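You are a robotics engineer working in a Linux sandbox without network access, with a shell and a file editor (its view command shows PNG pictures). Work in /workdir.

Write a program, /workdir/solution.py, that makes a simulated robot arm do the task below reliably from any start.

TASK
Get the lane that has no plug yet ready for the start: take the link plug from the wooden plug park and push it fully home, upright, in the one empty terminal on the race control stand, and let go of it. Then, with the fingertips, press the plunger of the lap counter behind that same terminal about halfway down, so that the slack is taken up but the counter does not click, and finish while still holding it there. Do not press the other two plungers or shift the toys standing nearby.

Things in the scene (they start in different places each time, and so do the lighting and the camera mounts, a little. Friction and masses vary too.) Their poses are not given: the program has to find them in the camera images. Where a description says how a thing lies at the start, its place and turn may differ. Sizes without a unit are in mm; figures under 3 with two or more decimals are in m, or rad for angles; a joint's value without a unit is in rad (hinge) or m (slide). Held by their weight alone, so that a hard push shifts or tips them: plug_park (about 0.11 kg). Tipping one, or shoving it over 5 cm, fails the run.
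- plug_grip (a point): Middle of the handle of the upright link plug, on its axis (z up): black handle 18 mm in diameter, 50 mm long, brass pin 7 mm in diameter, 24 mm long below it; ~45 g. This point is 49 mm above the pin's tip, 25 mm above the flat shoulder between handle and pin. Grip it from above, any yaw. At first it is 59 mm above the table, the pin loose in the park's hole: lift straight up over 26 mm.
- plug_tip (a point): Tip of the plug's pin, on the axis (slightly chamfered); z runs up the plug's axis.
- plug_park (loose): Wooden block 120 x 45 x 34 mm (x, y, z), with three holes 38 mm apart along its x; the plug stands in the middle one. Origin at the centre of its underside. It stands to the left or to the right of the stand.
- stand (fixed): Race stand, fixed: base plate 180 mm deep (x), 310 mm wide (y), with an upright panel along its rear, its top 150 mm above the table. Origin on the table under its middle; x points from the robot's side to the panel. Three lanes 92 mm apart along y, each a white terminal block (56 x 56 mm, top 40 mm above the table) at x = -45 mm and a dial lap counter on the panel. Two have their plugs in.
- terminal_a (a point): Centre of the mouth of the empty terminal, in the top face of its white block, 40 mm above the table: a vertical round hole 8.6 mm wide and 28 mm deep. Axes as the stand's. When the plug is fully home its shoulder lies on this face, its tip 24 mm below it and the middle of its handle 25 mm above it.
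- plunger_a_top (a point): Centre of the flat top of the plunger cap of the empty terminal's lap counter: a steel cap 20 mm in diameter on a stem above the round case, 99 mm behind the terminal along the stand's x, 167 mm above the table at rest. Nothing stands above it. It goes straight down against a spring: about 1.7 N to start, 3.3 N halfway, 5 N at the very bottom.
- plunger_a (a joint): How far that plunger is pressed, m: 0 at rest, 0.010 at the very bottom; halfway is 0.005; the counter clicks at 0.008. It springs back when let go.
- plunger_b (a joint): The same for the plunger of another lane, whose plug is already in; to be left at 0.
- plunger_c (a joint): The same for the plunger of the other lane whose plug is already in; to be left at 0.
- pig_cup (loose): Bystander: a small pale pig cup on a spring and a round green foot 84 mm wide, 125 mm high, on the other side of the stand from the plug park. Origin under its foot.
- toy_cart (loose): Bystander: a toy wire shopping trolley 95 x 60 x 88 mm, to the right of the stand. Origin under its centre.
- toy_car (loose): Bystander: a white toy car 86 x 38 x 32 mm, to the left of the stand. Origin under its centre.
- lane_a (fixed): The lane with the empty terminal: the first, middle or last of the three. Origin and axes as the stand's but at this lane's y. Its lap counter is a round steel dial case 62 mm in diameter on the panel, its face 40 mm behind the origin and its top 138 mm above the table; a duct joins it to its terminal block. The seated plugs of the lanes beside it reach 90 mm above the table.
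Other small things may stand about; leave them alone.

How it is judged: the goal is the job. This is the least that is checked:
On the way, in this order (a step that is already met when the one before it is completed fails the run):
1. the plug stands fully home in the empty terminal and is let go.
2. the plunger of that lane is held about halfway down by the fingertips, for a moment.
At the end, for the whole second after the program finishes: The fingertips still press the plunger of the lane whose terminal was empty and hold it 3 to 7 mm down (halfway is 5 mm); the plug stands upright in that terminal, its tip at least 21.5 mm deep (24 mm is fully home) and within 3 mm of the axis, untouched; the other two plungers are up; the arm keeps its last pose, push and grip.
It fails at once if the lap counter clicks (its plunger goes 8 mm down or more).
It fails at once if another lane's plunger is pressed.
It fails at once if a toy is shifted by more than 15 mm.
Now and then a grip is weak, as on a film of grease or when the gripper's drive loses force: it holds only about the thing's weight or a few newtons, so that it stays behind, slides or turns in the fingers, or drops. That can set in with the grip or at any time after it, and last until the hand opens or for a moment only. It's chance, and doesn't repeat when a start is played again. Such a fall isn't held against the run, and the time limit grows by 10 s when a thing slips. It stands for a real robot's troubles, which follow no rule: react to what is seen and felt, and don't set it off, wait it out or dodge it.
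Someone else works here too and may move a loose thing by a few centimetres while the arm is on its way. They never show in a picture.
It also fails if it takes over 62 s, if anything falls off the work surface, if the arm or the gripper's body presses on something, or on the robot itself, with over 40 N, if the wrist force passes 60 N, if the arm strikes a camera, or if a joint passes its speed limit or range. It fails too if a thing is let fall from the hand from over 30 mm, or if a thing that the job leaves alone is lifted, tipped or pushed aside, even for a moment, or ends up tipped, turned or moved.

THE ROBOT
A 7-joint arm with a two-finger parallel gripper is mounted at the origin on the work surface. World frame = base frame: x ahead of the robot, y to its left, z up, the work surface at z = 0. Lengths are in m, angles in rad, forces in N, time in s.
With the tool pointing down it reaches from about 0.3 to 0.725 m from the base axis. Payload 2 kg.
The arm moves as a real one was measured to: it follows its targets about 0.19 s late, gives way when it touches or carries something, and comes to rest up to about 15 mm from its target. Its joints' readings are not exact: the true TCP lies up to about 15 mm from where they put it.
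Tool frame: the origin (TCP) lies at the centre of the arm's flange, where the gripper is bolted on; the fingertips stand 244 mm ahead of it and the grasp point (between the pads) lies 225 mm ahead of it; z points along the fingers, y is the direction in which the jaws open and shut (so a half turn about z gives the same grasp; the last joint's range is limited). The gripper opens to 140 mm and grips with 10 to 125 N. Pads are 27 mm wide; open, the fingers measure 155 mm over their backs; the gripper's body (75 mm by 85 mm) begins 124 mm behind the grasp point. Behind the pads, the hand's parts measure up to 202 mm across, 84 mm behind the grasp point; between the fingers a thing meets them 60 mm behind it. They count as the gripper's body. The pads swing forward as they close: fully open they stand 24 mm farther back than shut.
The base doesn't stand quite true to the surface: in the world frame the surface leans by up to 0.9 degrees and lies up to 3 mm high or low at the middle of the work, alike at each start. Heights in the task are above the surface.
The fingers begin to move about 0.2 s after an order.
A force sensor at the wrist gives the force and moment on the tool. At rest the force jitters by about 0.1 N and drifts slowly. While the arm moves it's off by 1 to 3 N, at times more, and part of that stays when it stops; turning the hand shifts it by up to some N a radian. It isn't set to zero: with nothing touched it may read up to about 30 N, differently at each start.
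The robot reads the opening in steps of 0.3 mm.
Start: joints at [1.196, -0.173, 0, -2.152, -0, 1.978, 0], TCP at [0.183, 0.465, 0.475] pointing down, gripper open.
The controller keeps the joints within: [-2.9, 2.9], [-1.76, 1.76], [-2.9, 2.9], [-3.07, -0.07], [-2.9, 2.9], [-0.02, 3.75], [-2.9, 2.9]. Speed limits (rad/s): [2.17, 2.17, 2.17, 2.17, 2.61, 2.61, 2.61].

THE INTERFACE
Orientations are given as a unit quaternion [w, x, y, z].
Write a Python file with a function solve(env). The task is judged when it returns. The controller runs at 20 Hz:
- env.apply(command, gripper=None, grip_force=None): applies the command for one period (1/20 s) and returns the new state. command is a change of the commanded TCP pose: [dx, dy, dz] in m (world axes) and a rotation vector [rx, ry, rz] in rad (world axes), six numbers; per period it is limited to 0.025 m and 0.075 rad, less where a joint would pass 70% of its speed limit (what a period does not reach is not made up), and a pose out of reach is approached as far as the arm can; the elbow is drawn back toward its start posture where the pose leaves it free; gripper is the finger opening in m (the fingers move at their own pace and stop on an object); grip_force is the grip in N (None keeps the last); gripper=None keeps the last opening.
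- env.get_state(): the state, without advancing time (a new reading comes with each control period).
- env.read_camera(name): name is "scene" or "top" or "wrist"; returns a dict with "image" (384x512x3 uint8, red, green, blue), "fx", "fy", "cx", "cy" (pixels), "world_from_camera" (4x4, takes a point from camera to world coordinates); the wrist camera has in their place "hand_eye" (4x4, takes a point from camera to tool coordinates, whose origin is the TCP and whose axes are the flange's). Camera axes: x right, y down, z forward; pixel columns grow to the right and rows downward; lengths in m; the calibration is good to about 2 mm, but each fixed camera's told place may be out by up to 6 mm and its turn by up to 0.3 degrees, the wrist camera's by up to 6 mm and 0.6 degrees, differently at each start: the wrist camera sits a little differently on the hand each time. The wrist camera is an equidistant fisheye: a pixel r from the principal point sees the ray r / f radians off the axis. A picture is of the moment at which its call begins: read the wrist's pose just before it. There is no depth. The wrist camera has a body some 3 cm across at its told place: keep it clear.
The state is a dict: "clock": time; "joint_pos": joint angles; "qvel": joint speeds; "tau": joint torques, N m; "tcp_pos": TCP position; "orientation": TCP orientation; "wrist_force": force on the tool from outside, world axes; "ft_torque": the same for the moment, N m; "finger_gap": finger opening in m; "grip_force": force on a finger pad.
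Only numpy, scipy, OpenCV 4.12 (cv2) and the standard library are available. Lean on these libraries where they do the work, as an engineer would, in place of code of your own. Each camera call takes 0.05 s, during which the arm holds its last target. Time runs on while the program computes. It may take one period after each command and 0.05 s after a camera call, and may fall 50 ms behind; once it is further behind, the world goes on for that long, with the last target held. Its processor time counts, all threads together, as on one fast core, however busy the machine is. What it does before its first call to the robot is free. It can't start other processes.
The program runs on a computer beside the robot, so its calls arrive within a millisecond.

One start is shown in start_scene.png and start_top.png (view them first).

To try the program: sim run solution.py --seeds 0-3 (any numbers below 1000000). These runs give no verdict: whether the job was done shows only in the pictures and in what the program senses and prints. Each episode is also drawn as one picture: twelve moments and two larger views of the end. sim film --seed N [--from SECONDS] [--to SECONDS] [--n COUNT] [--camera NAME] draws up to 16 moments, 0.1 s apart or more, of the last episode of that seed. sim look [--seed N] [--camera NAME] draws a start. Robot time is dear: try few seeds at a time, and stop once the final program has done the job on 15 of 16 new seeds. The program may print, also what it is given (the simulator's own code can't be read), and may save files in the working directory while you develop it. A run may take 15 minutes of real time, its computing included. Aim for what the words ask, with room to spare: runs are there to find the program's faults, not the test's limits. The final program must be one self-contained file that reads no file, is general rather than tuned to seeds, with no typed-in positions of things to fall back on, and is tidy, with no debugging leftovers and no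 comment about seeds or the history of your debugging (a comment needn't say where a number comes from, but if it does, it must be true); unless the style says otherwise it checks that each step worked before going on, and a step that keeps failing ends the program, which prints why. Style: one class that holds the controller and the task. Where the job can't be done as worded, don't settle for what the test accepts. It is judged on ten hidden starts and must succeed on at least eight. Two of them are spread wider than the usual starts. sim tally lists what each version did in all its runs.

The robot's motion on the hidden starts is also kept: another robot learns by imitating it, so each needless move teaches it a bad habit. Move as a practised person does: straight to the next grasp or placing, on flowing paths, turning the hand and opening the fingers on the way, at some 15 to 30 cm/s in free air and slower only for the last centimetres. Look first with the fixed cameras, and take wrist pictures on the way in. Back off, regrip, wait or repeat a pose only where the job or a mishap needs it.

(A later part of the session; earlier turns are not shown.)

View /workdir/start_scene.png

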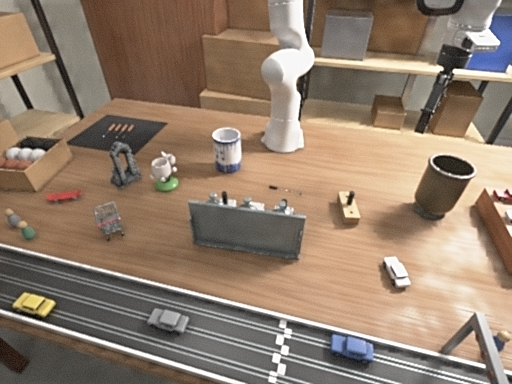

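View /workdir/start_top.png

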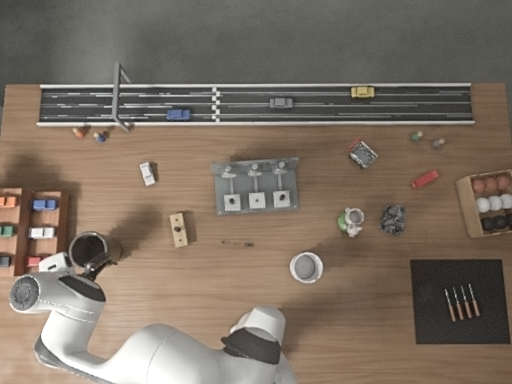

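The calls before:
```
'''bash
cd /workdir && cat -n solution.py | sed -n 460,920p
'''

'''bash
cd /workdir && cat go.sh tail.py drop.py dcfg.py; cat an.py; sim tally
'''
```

```text
   460	        told, model = inv(view["hand_eye"]), hand_model(self.state["finger_gap"])
   461	        seen = slide(view, model, told, 16)[1]
   462	        share, self.camera_from_tool = fit(view, model, seen, told, (0.004, 0.004, 0.004, 1e-4, 1e-4, 0.005))
   463	        if share < 0.4:
   464	            raise RuntimeError("the wrist camera does not see the finger pads")
   465	
   466	    def track_park(self, view):
   467	        """The park is loose and may have been moved, so it is searched for in every picture."""
   468	        camera = view["camera_from_world"]
   469	        expected = camera @ self.park
   470	        model = park_model(inv(expected)[:3, 3])
   471	        tries = [slide(view, model, expected @ frame(turn(yaw * UP)), 55) for yaw in (0, -0.17, 0.17, -0.34, 0.34)]
   472	        seen = max(tries, key=lambda t: t[0])[1]
   473	        share, seen = fit(view, model, seen, expected, (0.03, 0.03, 0.004, 0.008, 0.008, 0.3))
   474	        if share > 0.6:
   475	            self.park = inv(camera) @ seen
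   476	        return share > 0.6
   477	
   478	    def track_stand(self, view):
   479	        """Follow the stand on from the last picture, or search for it afresh if that fits badly."""
   480	        camera, model = view["camera_from_world"], stand_model(self.lane)
   481	        expected = camera @ self.stand
   482	        share, seen = 0.0, expected
   483	        if self.stand_in_sight:
   484	            share, seen = fit(view, model, expected, expected, (0.002, 0.002, 0.002, 0.003, 0.003, 0.005), (3, 2, 2))
   485	        if share < 0.72:
   486	            found = slide(view, model, expected, 35)[1]
   487	            found = fit(view, model, found, expected, (0.02, 0.02, 0.01, 0.015, 0.015, 0.08), (5, 3, 2, 2))
   488	            share, seen = max((share, seen), found, key=lambda result: result[0])
   489	        if share > 0.66:
   490	            self.stand, self.stand_seen_at = inv(camera) @ seen, self.clock
   491	        return share > 0.66
   492	
   493	    def fit_plug(self, view, guess, spread):
   494	        seen = self.camera_from_tool @ guess
   495	        share, seen = fit(view, PLUG_MODEL, seen, seen, spread, (2, 2))
   496	        return share, inv(self.camera_from_tool) @ seen
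   497	
   498	    def track_plug(self, view):
   499	        """Check the plug's pose in the hand; if it has slid or turned there, find the new one.
   500	
   501	        One view confuses a small turn with a small slide, so a turn is only believed when no slide fits.
   502	        """
   503	        sliding, turning = (1e-4, 0.0003, 0.003, 0.002, 0.002, 1e-4), (1e-4, 0.0003, 0.003, 0.002, 0.04, 1e-4)
   504	        share, pose = self.fit_plug(view, self.plug, sliding)
   505	        for spread, tilts, slack in ((sliding, [0], 0.1), (turning, np.arange(-0.36, 0.37, 0.12), 0.25)):
   506	            if share < self.plug_share - slack or (spread is sliding and (self.grip_faltered or share < 0.6)):
   507	                guesses = [self.plug @ frame(origin=-drop * UP) @ swing(tilt)
   508	                           for drop in np.arange(-0.021, 0.034, 0.003) for tilt in tilts]
   509	                best = max((self.fit_plug(view, guess, spread) for guess in guesses), key=lambda found: found[0])
   510	                if best[0] > share + slack / 2:
   511	                    share, pose = best
   512	        if share > 0.45 and norm(pin_tip(pose) - pin_tip(self.plug)) > 0.001:
   513	            self.plug = pose
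   514	        self.plug_share += 0.5 * (share - self.plug_share)
   515	        self.grip_faltered = False
   516	        hide(view, [(cylinder(0, 0, 9, (-24, 50)), COVER)], self.camera_from_tool @ self.plug)
   517	
   518	    def plug_stands_in(self, view, socket):
   519	        seen = view["camera_from_world"] @ socket
   520	        return fit(view, PLUG_MODEL, seen, seen, (0.0005, 0.0005, 0.0005, 0.005, 0.005, 1e-4), (2, 2))[0] > 0.5
   521	
   522	    # ------------------------------------------------------------ motion
   523	
   524	    def steer(self, velocity, attitude, trimmed=(1, 1, 1)):
   525	        """One control period: ease the plan towards a velocity and an attitude, and servo on it.
   526	
   527	        trimmed says along which axes a lasting error is worked off; not where something is being pushed.
   528	        """
   529	        self.state = self.env.get_state()
   530	        dt = min(self.clock + PERIOD - self.plan_time, 2 * PERIOD)
   531	        self.plan_time = self.clock + PERIOD
   532	        acceleration = limit((velocity - self.velocity) * min(1 / dt, 12), 0.8)
   533	        self.velocity = self.velocity + acceleration * dt
   534	        self.place = self.place + self.velocity * dt
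   535	        way = turn_vector(attitude @ self.attitude.T)
   536	        if abs(self.state["joint_pos"][6] - way[2]) > np.pi:  # the last joint has to go the long way round
   537	            way = -np.sign(way[2]) * UP
   538	        self.spin += limit(limit(3 * way, 0.7) - self.spin, 2.5 * dt)
   539	        self.attitude = turn(self.spin * dt) @ self.attitude
   540	        self.trail.append((self.plan_time, *self.place))
   541	
   542	        times, *path = np.transpose(self.trail)
   543	        then = self.clock - self.LAG + np.array([-PERIOD, 0, PERIOD])
   544	        error = np.array([np.interp(then, times, axis).mean() for axis in path]) - self.where(FINGERTIP)
   545	        tilt_error = turn_vector(self.attitude @ self.tool[:3, :3].T) - self.LAG * self.spin
   546	        lasting = limit(error, 0.0026) * trimmed
   547	        self.trim = limit(self.trim + 2.7 * dt * lasting / (1 + (norm(self.velocity[:2]) / 0.013) ** 2), 0.02)
   548	        self.tilt_trim = limit(self.tilt_trim + dt * limit(tilt_error, 0.02) * min(trimmed), 0.05)
   549	        push = self.friction_push(self.velocity + 6 * lasting, self.spin + 1.5 * tilt_error, dt)
   550	        feedback = 0.34 * error + 0.04 * (error - self.error) / dt
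   551	        self.error = error
   552	
   553	        rotation = turn(self.tilt_trim) @ self.attitude
   554	        position = self.place + self.trim + push[:3] + feedback + 0.004 * acceleration - rotation @ FINGERTIP
   555	        step = limit(position - self.commanded[:3, 3], 0.02)
   556	        twist = limit(turn_vector(turn(push[3:]) @ rotation @ self.commanded[:3, :3].T), 0.06)
   557	        self.commanded = frame(turn(twist) @ self.commanded[:3, :3], self.commanded[:3, 3] + step)
   558	        self.state = self.env.apply(np.r_[step, twist], gripper=self.opening, grip_force=self.GRIP)
   559	        self.forces.append(self.state["wrist_force"][2])
   560	        self.grip_faltered |= self.state["grip_force"] < 0.4 * self.GRIP
   561	
   562	    def friction_push(self, velocity, spin, dt):
   563	        """The offset of the target with which the arm's springs meet each joint's friction."""
   564	        jacobian = arm_jacobian(self.state["joint_pos"])
   565	        speeds = np.linalg.pinv(jacobian) @ np.r_[velocity - np.cross(spin, self.attitude @ FINGERTIP), spin]
   566	        self.joint_ways = np.clip(self.joint_ways + speeds * dt / 0.003, -1, 1)
   567	        springs = JOINT_SPRINGS + jacobian.T @ FLANGE_SPRINGS @ jacobian
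   568	        return jacobian @ np.linalg.solve(springs, FRICTION_TORQUES * self.joint_ways)
   569	
   570	    def offset(self, point, goal):
   571	        """The sideways way from a point of the tool to the z axis of a goal frame, and its height along that axis."""
   572	        away = self.where(point) - goal[:3, 3]
   573	        height = away @ goal[:3, 2]
   574	        return height * goal[:3, 2] - away, height
   575	
   576	    def glide(self, point, goal, attitude, over, floor, leave=-1.0, landing=0.02, caution=0.0, trimmed=(1, 1, 1)):
   577	        """One period of an arch that brings a point of the tool down the z axis of a goal frame.
   578	
   579	        Heights are along that axis: the point first rises past leave, crosses at over, and sinks
   580	        towards floor as it nears the axis, at the landing speed for the last 4 mm plus caution.
   581	        """
   582	        lead = self.place - self.where(FINGERTIP)
   583	        across, height = self.offset(point, goal)
   584	        across, height = (across - lead) * LEVEL, height + lead[2]
   585	        distance = norm(across)
   586	        if distance > 0.15:  # bend a long way round the robot's base
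   587	            start = self.place * LEVEL
   588	            nearest = start + across * np.clip(-start @ across / distance ** 2, 0, 1)
   589	            across = across + 3 * max(0.38 / norm(nearest) - 1, 0) * nearest
   590	        sideways = limit(4 * across, min(self.CRUISE, np.sqrt(0.7 * distance))) * np.clip((height - leave) / 0.03, 0, 1)
   591	        if norm(turn_vector(attitude @ self.attitude.T)) > 0.3:
   592	            floor = max(floor, min(over, 0.1))
   593	        level = min(over, np.interp(distance, (0.003, 0.025, 0.2), (floor, max(floor, 0.06), 0.3)))
   594	        sinking = min(0.2, landing + 2.6 * max(height - 0.004 - caution, 0))
   595	        rate = np.clip(4 * (level - height), -sinking, 0.25)
   596	        self.steer(limit(sideways + rate * UP, self.CRUISE), attitude, trimmed)
   597	
   598	    def stalled(self, heights):
   599	        """Whether the plan presses on down while the latest heights stay the same."""
   600	        pressing = (self.where(FINGERTIP) - self.place)[2] > 0.006
   601	        return pressing and len(heights) == heights.maxlen and np.ptp(heights) < 0.0012
   602	
   603	    def ease_off(self, periods):
   604	        """Stop, and take back whatever the plan presses down by."""
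   605	        for _ in range(periods):
   606	            self.steer(8 * (self.where(FINGERTIP) - self.place)[2] * UP, self.attitude, trimmed=(0, 0, 0))
   607	
   608	    def grip(self, meanwhile):
   609	        """Close the fingers; returns whether they hold the handle firmly."""
   610	        self.opening, deadline = 0.0, self.clock + 0.6
   611	        while self.state["grip_force"] < 0.5 * self.GRIP and self.clock < deadline:
   612	            meanwhile()
   613	        return self.holding and self.state["grip_force"] >= 0.5 * self.GRIP
   614	
   615	    # ------------------------------------------------------------ task
   616	
   617	    def take_plug(self):
   618	        """Grip the plug where it stands in the park; returns whether it is held."""
   619	        self.opening = self.OPENING
   620	        seen_at, deadline = -np.inf, self.clock + 10
   621	        while True:
   622	            goal = self.park @ frame(origin=(HANDLE_MIDDLE + 0.001) * UP)
   623	            attitude = align(self.stand[:3, 2], self.park[:3, 2]) @ self.stand[:3, :3] @ FLIP
   624	            across, height = self.offset(GRASP_POINT, goal)
   625	            sure = self.clock - seen_at < 0.7 and self.state["finger_gap"] > 0.04
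   626	            if sure and norm(across) < 0.0025 and height < 0.004:
   627	                break
   628	            if self.clock > deadline:
   629	                raise RuntimeError("could not bring the hand to the plug")
   630	            if norm(across) < 0.2 and self.picture_due() and self.track_park(self.wrist_picture()):
   631	                seen_at = self.clock
   632	            self.glide(GRASP_POINT, goal, attitude, over=0.2, floor=0.0 if sure else 0.09, landing=0.04)
   633	        if not self.grip(lambda: self.glide(GRASP_POINT, goal, attitude, over=0.2, floor=0.0, trimmed=LEVEL)):
   634	            return False
   635	        view = self.wrist_picture()
   636	        self.track_park(view)
   637	        self.stand[:3, :3] = attitude @ FLIP  # the park has shown which way is up
   638	        shoulder = carry(inv(self.tool), self.park[:3, 3]) * (1, 0, 1)
   639	        self.plug_share, self.plug = self.fit_plug(view, frame(FLIP, shoulder), (0.001, 0.0003, 1e-4, 0.003, 0.003, 1e-4))
   640	        self.lean, self.grip_faltered = np.eye(3), False
   641	        return True
   642	
   643	    def lower_plug(self, aim, leave):
   644	        """Bring the pin down the hole's axis, shifted by aim, until it stops.
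   645	
   646	        Returns the height of its tip over the mouth, or None if the plug is lost on the way.
   647	        """
   648	        deadline, heights, rest = self.clock + 10, deque(maxlen=8), self.forces[-1]
   649	        while self.holding:
   650	            tip, goal = pin_tip(self.plug), self.stand @ frame(self.lean) @ frame(origin=aim)
   651	            across, height = self.offset(tip, goal)
   652	            miss = norm(across)
   653	            if height > 0.002:
   654	                rest = np.median(self.forces)
   655	            if miss < 0.03:
   656	                leave = -1.0
   657	                heights.append(height)
   658	                home = height < 0.003 - PIN_LENGTH and min(self.forces[-1], self.forces[-2]) > rest + 2.5
   659	                if home or self.stalled(heights):
   660	                    return height
   661	            if self.clock > deadline:
   662	                raise RuntimeError("could not bring the plug to the terminal")
   663	            if self.picture_due():
   664	                view = self.wrist_picture()
   665	                self.track_plug(view)
   666	                if miss < 0.2:
   667	                    self.track_stand(view)
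   668	            if height > -0.002:
   669	                floor = max(height - 0.012, -0.02) if height < 0.006 else -0.02
   670	                landing = np.interp(miss, (0.0008, 0.003), (0.016, 0.004)) if height > 0 else 0.016
   671	                floor = floor if self.stand_in_sight or height < 0 else 0.07
   672	            else:
   673	                floor, landing = max(height - 0.016, -0.01 - PIN_LENGTH), 0.04
   674	            self.glide(tip, goal, goal[:3, :3] @ self.plug[:3, :3].T, over=0.08, floor=floor, leave=leave,
   675	                       landing=landing, caution=min(2.5 * miss, 0.01),
   676	                       trimmed=(height > -0.004, height > -0.004, height > 0.004))
   677	        return None
   678	
   679	    def seat_plug(self):
   680	        """Push the held plug home and let go; returns False if it is lost first."""
   681	        leave = 0.028
   682	        for aim in PIN_AIMS:
   683	            height = self.lower_plug(aim, leave)
   684	            if height is None:
   685	                return False
   686	            if height < 0.008 - PIN_LENGTH:
   687	                self.ease_off(1)
   688	                self.opening = 0.036
   689	                self.ease_off(5)
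   690	                return True
   691	            print("The pin stopped short of home; lifting it to try again.")
   692	            leave, deadline = -1.0, self.clock + 2
   693	            while self.offset(pin_tip(self.plug), self.stand)[1] < 0.004 and self.clock < deadline:
   694	                self.glide(pin_tip(self.plug), self.stand, self.attitude, over=0.011, floor=0.011, trimmed=(0, 0, 0))
   695	        raise RuntimeError("the pin does not find the hole")
   696	
   697	    def reach_plunger(self, seated=False):
   698	        """Rise from the terminal and come in over its plunger; returns whether the plug was seen in place."""
   699	        deadline = self.clock + 10
   700	        while True:
   701	            goal = self.stand @ frame(origin=PLUNGER_TOP)
   702	            across, height = self.offset(FINGERTIP, goal)
   703	            if height > -0.05 and not seated:
   704	                return False
   705	            if height > -0.07 and seated:
   706	                self.opening = 0.0
   707	            if norm(across) < 0.005 and 0 < height < 0.013 and self.stand_in_sight:
   708	                return True
   709	            if self.clock > deadline:
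   710	                raise RuntimeError("could not bring the fingertips to the plunger")
   711	            if self.picture_due():
   712	                view = self.wrist_picture()
   713	                seated = seated or self.plug_stands_in(view, self.stand)
   714	                hide(view, [(handle(), COVER)], view["camera_from_world"] @ self.stand)
   715	                self.track_stand(view)
   716	            attitude = self.stand[:3, :3] @ FLIP if height > -0.06 else self.attitude
   717	            self.glide(FINGERTIP, goal, attitude, over=0.035, floor=-HALF_STROKE if self.stand_in_sight else 0.035,
   718	                       leave=-0.04 if norm(across) > 0.02 else -1.0, landing=0.012)
   719	
   720	    def press_plunger(self):
   721	        """Sink onto the cap, feel where it begins to resist, and stop half a stroke below that."""
   722	        goal = self.stand @ frame(origin=PLUNGER_TOP)
   723	        felt, deadline = [], self.clock + 5
   724	        while True:
   725	            height = self.offset(FINGERTIP, goal)[1]
   726	            felt.append((height, self.forces[-1]))
   727	            top, rest = plunger_contact(*np.transpose(felt))
   728	            if top - height > HALF_STROKE - 0.0004:
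   729	                break
   730	            if self.clock > deadline:
   731	                raise RuntimeError("the plunger does not go down")
   732	            self.glide(FINGERTIP, goal, self.attitude, over=0.035, floor=top - HALF_STROKE - 0.0006, landing=0.012)
   733	        for _ in range(8):
   734	            self.steer(np.zeros(3), self.attitude, trimmed=(0, 0, 0))
   735	        depth, force = top - self.offset(FINGERTIP, goal)[1], np.median(list(self.forces)[-5:]) - rest
   736	        report = f"plunger {depth / MM:.1f} mm down against {force:.1f} N"
   737	        if abs(depth - HALF_STROKE) > 0.0018 or not 1.7 < force < 5:
   738	            raise RuntimeError(report + ", which is not halfway")
   739	        print("Plug seated;", report)
   740	
   741	    # ------------------------------------------------------------ after a slip
   742	
   743	    def fixtures(self, margin=0):
   744	        """The stand and the park on the plan of the table."""
   745	        middle = self.stand @ frame(origin=(0.05, -self.lane * LANE_PITCH, 0))
   746	        return footprint(middle, 90 + margin, 155 + margin) | footprint(self.park, 60 + margin, 22 + margin)
   747	
   748	    def lying(self, x, y, axis):
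   749	        """Pose of a plug on its side on the table, from the middle of its handle and the way to its top."""
   750	        middle = np.array([x, y, self.stand[2, 3] - TERMINAL_TOP + HANDLE_RADIUS])
   751	        rotation = align(UP, self.stand[:3, 2]) @ np.column_stack([UP, np.cross(axis, UP), axis])
   752	        return frame(rotation, middle - HANDLE_MIDDLE * axis)
   753	
   754	    def find_fallen_plug(self, view, yaws=np.radians(np.arange(0, 360, 12))):
   755	        """Look on the open table, away from the panel and from other things, for a black handle with a brass pin."""
   756	        red, green, blue = cv2.split(view["image"].astype(np.float32))
   757	        yellowness = np.clip((green - blue) / (abs(red - blue) + 10), 0.15, 0.7)  # the same in light and shadow
   758	        pixels = plan_pixels(view, self.stand[2, 3] - TERMINAL_TOP + HANDLE_RADIUS)
   759	        unseen = sample(np.pad(view["hidden"], 1, constant_values=1), pixels + 1) > 0
   760	        panel = footprint(self.stand @ frame(origin=(0.13, -self.lane * LANE_PITCH, 0)), 60, 210)
   761	        ruled_out = unseen | panel | self.fixtures() | binary_dilation(self.clutter, iterations=6)
   762	        strips = box([0], (-13, 0, 13), (-19, -15, -11, -7, 10, 20, 30, 40)).reshape(3, 8, 3)  # along the plug and beside it
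   763	        for _ in range(3):
   764	            score, x, y, yaw = best_match(sample(yellowness, pixels), ruled_out, lying_pattern, 0.056, yaws)
   765	            if score < 0.5:
   766	                break
   767	            pose = self.lying(x, y, turn(yaw * UP)[:, 0])
   768	            at = project(view, carry(view["camera_from_world"] @ pose, strips))
   769	            pin, light = sample(yellowness, at)[:, :4].mean(1), sample(view[BRIGHT], at)[:, 4:].mean(1)
   770	            print("fallen %.2f"%score, round(x,3), round(y,3), round(yaw,2), pin.round(2), light.round())
   771	            brass = pin[1] > max(pin[0], pin[2]) + 0.03 and min(pin) > 0.25
   772	            if brass and light[1] < 0.9 * max(light[0], light[2]) and 0.28 < np.hypot(x, y) < 0.72:
   773	                self.fallen = pose
   774	                return True
   775	            ruled_out |= np.hypot(PLAN_X - x, PLAN_Y - y) < 0.04
   776	        return False
   777	
   778	    def clear_place(self, side):
   779	        """A pose to lay the plug in, near where it is, with room for the hand to lean over its top end."""
   780	        room = CELL * cv2.distanceTransform(np.uint8(~(self.clutter | self.fixtures())), cv2.DIST_L2, 5)
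   781	        spots = np.dstack([PLAN_X, PLAN_Y])
   782	        radius = norm(spots, axis=2)
   783	        axes = spots / radius[..., None] @ turn(side * 1.8 * UP)[:2, :2]  # across the arm, as the wrist allows
   784	        margin = np.min([sample(room, plan_cell(spots + out * axes)) - need
   785	                         for out, need in ((-0.03, 0.03), (0, 0.05), (0.1, 0.06), (0.2, 0.06))], axis=0)
   786	        score = np.minimum(margin, 0.02) - 0.05 * norm(spots - self.fallen[:2, 3], axis=2)
   787	        score[(radius < 0.4) | (radius > 0.6) | (abs(PLAN_Y) > 0.35)] = -np.inf
   788	        best = np.unravel_index(score.argmax(), score.shape)
   789	        if margin[best] < -0.01:
   790	            raise RuntimeError("no room on the table to stand the fallen plug up")
   791	        return self.lying(*spots[best], np.append(axes[best], 0))
   792	
   793	    def hand_on_fallen_plug(self, angle):
   794	        """The spot of table under the lying handle, and the hand's attitude at an angle to the plug's axis."""
   795	        spot = carry(self.fallen, np.array([-HANDLE_RADIUS, 0, HANDLE_MIDDLE]))
   796	        bearing = np.angle(complex(*-self.fallen[:2, 2]) / complex(*spot[:2]))
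   797	        within_range = turn((np.clip(bearing, -2.5, 2.5) - bearing) * UP)  # the jaws turn the plug the rest of the way
   798	        return spot, within_range @ self.fallen[:3, :3] @ turn((0, angle, 0)) @ FLIP
   799	
   800	    def move_over(self, spot, attitude, height):
   801	        goal, deadline = frame(origin=spot), self.clock + 8
   802	        while True:
   803	            across, now = self.offset(FINGERTIP, goal)
   804	            if max(norm(across), abs(now - height)) < 0.015 and norm(turn_vector(attitude @ self.attitude.T)) < 0.1:
   805	                return
   806	            if self.clock > deadline:
   807	                raise RuntimeError("could not bring the hand over the place to look at")
   808	            self.glide(FINGERTIP, goal, attitude, over=max(height, 0.2), floor=height, leave=min(height - 0.05, 0.17))
   809	
   810	    def touch_table(self, point, spot, attitude, over):
   811	        """Come down until a point of the tool meets the table at a spot."""
   812	        goal, deadline, heights = frame(origin=spot), self.clock + 10, deque(maxlen=6)
   813	        while self.clock < deadline:
   814	            across, height = self.offset(point, goal)
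   815	            heights.append(height)
   816	            near = norm(across) < 0.01 and height < 0.02
   817	            if near and self.stalled(heights):
   818	                return self.ease_off(4)
   819	            self.glide(point, goal, attitude, over=over, floor=max(height - 0.012, -0.03) if near else 0.0,
   820	                       leave=0.08 if norm(across) > 0.03 else -1.0, landing=0.025, caution=0.016, trimmed=(1, 1, not near))
   821	        raise RuntimeError("the fingertips do not find the table")
   822	
   823	    def take_fallen_plug(self):
   824	        """Lay the plug in a clear place and grip it there at 45 degrees, so that leaning back stands it up."""
   825	        self.opening = 0.09
   826	        self.move_over(*self.hand_on_fallen_plug(np.pi / 2), height=0.12)
   827	        yaw = np.arctan2(self.fallen[1, 2], self.fallen[0, 2])
   828	        if not self.find_fallen_plug(self.wrist_picture(), yaw + np.radians(np.arange(-48, 49, 6))):
   829	            return False
   830	        self.opening = 0.04
   831	        self.touch_table(FINGERTIP, *self.hand_on_fallen_plug(np.pi / 2), over=0.2)
   832	        if not self.grip(lambda: self.ease_off(1)):
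   833	            return False
   834	        side = np.sign(carry(inv(self.stand), self.park[:3, 3])[1])  # lean away from the tall toy, which faces the park
   835	        self.fallen = self.clear_place(side)
   836	        self.touch_table(FINGERTIP, *self.hand_on_fallen_plug(np.pi / 2), over=0.2)
   837	        if not self.holding:
   838	            return False
   839	        self.opening = 0.04
   840	        self.ease_off(6)
   841	        spot, attitude = self.hand_on_fallen_plug(np.pi / 4)
   842	        self.touch_table(PAD_CORNER, spot + 0.006 * self.fallen[:3, 2], attitude, over=0.03)
   843	        if not self.grip(lambda: self.ease_off(1)):
   844	            return False
   845	        rotation = FLIP @ turn((0, -np.pi / 4, 0))
   846	        self.plug = frame(rotation, PAD_CORNER + rotation @ (HANDLE_RADIUS, 0, -HANDLE_MIDDLE))
   847	        self.lean, self.plug_share, self.grip_faltered = turn(side * np.pi / 2 * UP), 0.0, True
   848	        return True
   849	
   850	    def look_for_plug(self):
   851	        """Open the hand and see where the plug is; returns the way to take it, or None if it fell home."""
   852	        self.opening = self.OPENING
   853	        self.ease_off(7)
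   854	        below = self.where(FINGERTIP) * LEVEL
   855	        for ahead in (None, 0.1, -0.08):
   856	            if ahead:
   857	                self.opening = 0.12
   858	                self.move_over(limit(below + ahead * self.stand[:3, 0] * LEVEL, 0.66), self.stand[:3, :3] @ FLIP, 0.24)
   859	            view = self.wrist_picture()
   860	            if self.track_stand(view) and self.plug_stands_in(view, self.stand):
   861	                return None
   862	            if self.track_park(view) and self.plug_stands_in(view, self.park):
   863	                return self.take_plug
   864	            if self.find_fallen_plug(view):
   865	                return self.take_fallen_plug
   866	        raise RuntimeError("the plug slipped from the hand and is not to be seen where it can be gripped")
   867	
   868	    def run(self):
   869	        self.calibrate_wrist_camera()
   870	        self.survey()
   871	        take = self.take_plug
   872	        for _ in range(4):
   873	            if (take is None or (take() and self.seat_plug())) and self.reach_plunger(seated=take is None):
   874	                return self.press_plunger()
   875	            print("The plug is neither held nor home; looking for it.")
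   876	            take = self.look_for_plug()
   877	        raise RuntimeError("the plug keeps slipping from the hand")
   878	
   879	
   880	def solve(env):
   881	    try:
   882	        PlugAndPress(env).run()
   883	    except RuntimeError as reason:
   884	        print("Stopped:", reason)
```

```text
#!/bin/bash
cd /workdir; cat solution.py tail.py ${@:2} > dev.py; sim run dev.py --seeds $1 > d/out.txt 2>&1; cat d/out.txt | grep -v -e 'drawn' -e 'printed:' -e KEY | sed 's/peaks (forces smoothed.*limit)://'
awk '/^seed [0-9]+:/{s=$2; sub(":","",s)} /KEY/{system("mv d/r_"$2".pkl d/run"s".pkl")}' d/out.txt

import pickle as _pk, sys as _sys, copy as _cp
_L=dict(steps=[],pics=[],fits=[])
_fit=fit
def fit(view,model,seen,prior,spread,*a,**k):
    r=_fit(view,model,seen,prior,spread,*a,**k)
    _L['fits'].append((view.get('id'),_sys._getframe(1).f_code.co_name,r[0],r[1],model,np.packbits(view['hidden'])))
    return r
class _Env:
    def __init__(s,e): s.e=e; s.r=None
    def get_state(s): return s.e.get_state()
    def read_camera(s,n):
        st=s.e.get_state(); v=s.e.read_camera(n); _L['pics'].append((n,st,dict(v))); v['id']=len(_L['pics'])-1; return v
    def apply(s,c,**k):
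        st=s.e.apply(c,**k); r=s.r; f=_sys._getframe(1); names=[]
        while f and f.f_code.co_name!='run': names.append(f.f_code.co_name); f=f.f_back
        _L['steps'].append(dict(st,ph=names[::-1],cmd=c,**{a:_cp.copy(getattr(r,a,None)) for a in ('place','trim','stand','park','plug','opening','camera_from_tool')}))
        return st
def solve(env):
    e=_Env(env); e.r=PlugAndPress(e)
    try: e.r.run()
    except RuntimeError as reason: print("Stopped:", reason)
    finally:
        for _ in range(2): 
            for n in ('wrist','scene','top'): e.read_camera(n)
        _L['end']=env.get_state()
        key=int([p for p in _L['pics'] if p[0]=='top'][0][2]['world_from_camera'][0,3]*1e6)
        _pk.dump(_L,open('d/r_%d.pkl'%key,'wb')); print('KEY',key)

_apply=_Env.apply
def _dropping(s,c,**k):
    r=s.r
    if r.plug is not None and not hasattr(s,'t0'):
        s.t0=r.clock; s.rng=np.random.default_rng(int(abs(r.park[0,3])*1e3)); d=norm((r.stand-r.park)[:2,3]); s.at=s.t0+s.rng.uniform(DROP_LO,DROP_HI+d/.28*DROP_F)
    if hasattr(s,'t0') and s.at<r.clock<s.at+.3: k['gripper']=.022
    return _apply(s,c,**k)
_Env.apply=_dropping
DROP_LO,DROP_HI,DROP_F=.65,.85,.0
from u import *
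import sys, solution as S
inv=np.linalg.inv
def load(n): return pickle.load(open(f'd/run{n}.pkl','rb'))
def traces(n):
    L=load(n);st=L['steps'];t=np.array([s['clock'] for s in st]);T=[tool(s) for s in st]
    tip=np.array([S.carry(x,S.FINGERTIP) for x in T]);rel=[]
    for s,x in zip(st,T):
        ph=s['ph'][0]
        if 'plunger' in s['ph'][0]: r=S.carry(inv(s['stand'])@x,S.FINGERTIP)-S.PLUNGER_TOP
        elif s['plug'] is None or 'take_plug' in s['ph']: r=S.carry(inv(s['park'])@x,S.GRASP_POINT)-.025*S.UP
        else: r=S.carry(inv(s['stand'])@x@s['plug'],-.024*S.UP)
        rel.append(r*1e3)
    F=np.array([s['wrist_force'] for s in st]);v=np.linalg.norm(np.gradient(tip,t,axis=0),axis=1)
    pl=np.array([np.r_[(s['plug'][:3,3]-(0,0,.25))*1e3,np.degrees(Rot.from_matrix(s['plug'][:3,:3]@S.FLIP).as_rotvec())[:2]] if s['plug'] is not None else np.zeros(5) for s in st])
    return np.vstack([plot(t,np.c_[tip,v],'tip, speed %s'%n,H=200),plot(t,rel,'rel',(-26,12),H=300),plot(t,rel,'rel',(-2,2),H=160),plot(t,F-np.median(F,0),'F',(-6,12),H=200),plot(t,pl,'plug',(-5,5),H=160),plot(t,[(s['finger_gap']*1e3,s['grip_force']) for s in st],'gap',(0,70),H=120)])
def views(n,t0=0,t1=99,m=12,k=3,box=(170,140,160,130)):
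    L=load(n);ids=[i for i,p in enumerate(L['pics']) if p[0]=='wrist' and t0<=p[1]['clock']<=t1];ids=[ids[i] for i in sorted(set(np.linspace(0,len(ids)-1,m).astype(int)))];out=[]
    u,v,w,h=box
    for i in ids:
        _,s,view=L['pics'][i];view=S.prepare(dict(view));im=cv2.resize(view['image'][v:v+h,u:u+w,::-1],None,fx=k,fy=k,interpolation=cv2.INTER_CUBIC);txt='%.1f'%s['clock']
        for j,name,share,seen,model,hid in L['fits']:
            if j!=i: continue
            view['hidden']=np.unpackbits(hid).reshape(384,512);txt+=' %s %.2f'%(name[-5:],share);P,N,K=S.outline(view,model,seen)
            for p in S.project(view,P): cv2.circle(im,tuple(np.int32(((p-(u,v)+.5)*k-.5)*16)),14,(0,255,0),-1,cv2.LINE_AA,4)
            if 'plug' in name and share>.5: cv2.circle(im,tuple(np.int32(((S.project(view,S.carry(seen,-.024*S.UP))-(u,v)+.5)*k-.5)*16)),int(16*k*4),(0,0,255),1,cv2.LINE_AA,4)
        cv2.putText(im,txt,(3,14),0,.5,(255,0,0),2);out.append(im)
    return mos(out,4)
if __name__=='__main__':
    n=sys.argv[1];cv2.imwrite('pics/t.png',traces(n));cv2.imwrite('pics/v.png',views(n,*[float(x) for x in sys.argv[2:4]],m=16))
def summ(n):
    L=load(n);st=L['steps'];out='%s T=%.1f'%(n,st[-1]['clock'])
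    se=[s for s in st if 'seat_plug' in s['ph'] and s['plug'] is not None]
    if se:
        rel=np.array([S.carry(inv(s['stand'])@tool(s)@s['plug'],-.024*S.UP) for s in se])*1e3;F=np.array([s['wrist_force'][2] for s in se]);near=np.hypot(rel[:,0],rel[:,1])<10
        b=np.median(F[near&(rel[:,2]>3)]) if (near&(rel[:,2]>3)).any() else 0
        k=np.argmax(near&(rel[:,2]<0));m=near&(abs(rel[:,2]+4)<9);k2=np.argmax(near&(F-b>3)&(rel[:,2]<-18))
        z=np.array([s['plug'][2,3] for s in se])*1e3
        out+=' entry %s rimF %.1f home %s plugz %.1f..%.1f gripF %.0f'%(rel[k,:2],(F[m]-b).max() if m.any() else -1,rel[k2],z.min(),z.max(),min(s['grip_force'] for s in se[:-7]))
    for nm in ('park','stand','plug'):
        q=[f[2] for f in L['fits'] if nm in f[1]]
        if q: out+=' %s %.2f'%(nm,min(q))
    print(out)
def summ(n):
    L=load(n);st=L['steps'];out='%s T=%.1f'%(n,st[-1]['clock'])
    se=[s for s in st if 'lower_plug' in s['ph']]
    if se:
        rel=np.array([S.carry(inv(s['stand'])@tool(s)@s['plug'],-.024*S.UP) for s in se])*1e3;F=np.array([s['wrist_force'][2] for s in se]);near=np.hypot(rel[:,0],rel[:,1])<10
        b=np.median(F[near&(rel[:,2]>3)]) if (near&(rel[:,2]>3)).any() else 0
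        k=np.argmax(near&(rel[:,2]<.5));m=near&(abs(rel[:,2]+4)<9);z=np.array([s['plug'][2,3] for s in se])*1e3
        out+=' entry %s rimF %.1f home %s plugz %.1f..%.1f gripF %.0f'%(rel[k,:2],(F[m]-b).max() if m.any() else -1,rel[-1],z[0],z[-1],min(s['grip_force'] for s in se))
        out+=' parkshift %.0f'%(1e3*np.linalg.norm((se[0]['park']-st[0]['park'])[:2,3]))
    for nm in ('track_park','track_stand','stands_in'):
        q=[f[2] for f in L['fits'] if nm in f[1]]
        if q: out+=' %s %.2f/%.2f'%(nm[-5:],min(q),np.median(q))
    pl=[s for s in st if 'press_plunger' in s['ph']]
    if pl:
        r=np.array([S.carry(inv(s['stand'])@tool(s),S.FINGERTIP)-S.PLUNGER_TOP for s in pl+[dict(L['end'],stand=pl[-1]['stand'])]])*1e3;out+=' pl %s min %.1f'%(r[-1].round(1),r[:,2].min())
    print(out)
version 1, grab.py: 8 runs, on seeds 0-7; peak wrist force 0 N, highest fall 0 mm, largest shift of a thing to be left alone 0 mm
version 2, ex1.py: 2 runs, on seeds 0-1; peak wrist force 1 N, highest fall 0 mm, largest shift of a thing to be left alone 0 mm
version 3, dev.py: 2 runs, on seeds 0-1; peak wrist force 14 N, highest fall 0 mm, largest shift of a thing to be left alone 3 mm
version 4, dev.py: 6 runs, on seeds 2-7; peak wrist force 14 N, highest fall 0 mm, largest shift of a thing to be left alone 6 mm
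version 5, dev.py: 8 runs, on seeds 8-15; peak wrist force 12 N, highest fall 0 mm, largest shift of a thing to be left alone 6 mm
version 6, dev.py: 6 runs, on seeds 8-13; peak wrist force 9 N, highest fall 0 mm, largest shift of a thing to be left alone 3 mm
version 7, dev.py: 4 runs, on seeds 20-23; peak wrist force 4 N, highest fall 92 mm, largest shift of a thing to be left alone 2 mm
version 8, dev.py: 4 runs, on seeds 20-23; peak wrist force 14 N, highest fall 108 mm, largest shift of a thing to be left alone 2 mm
version 9, dev.py: 4 runs, on seeds 20,22-24; peak wrist force 18 N, highest fall 108 mm, largest shift of a thing to be left alone 4 mm
The program as it stands hasn't run.
```

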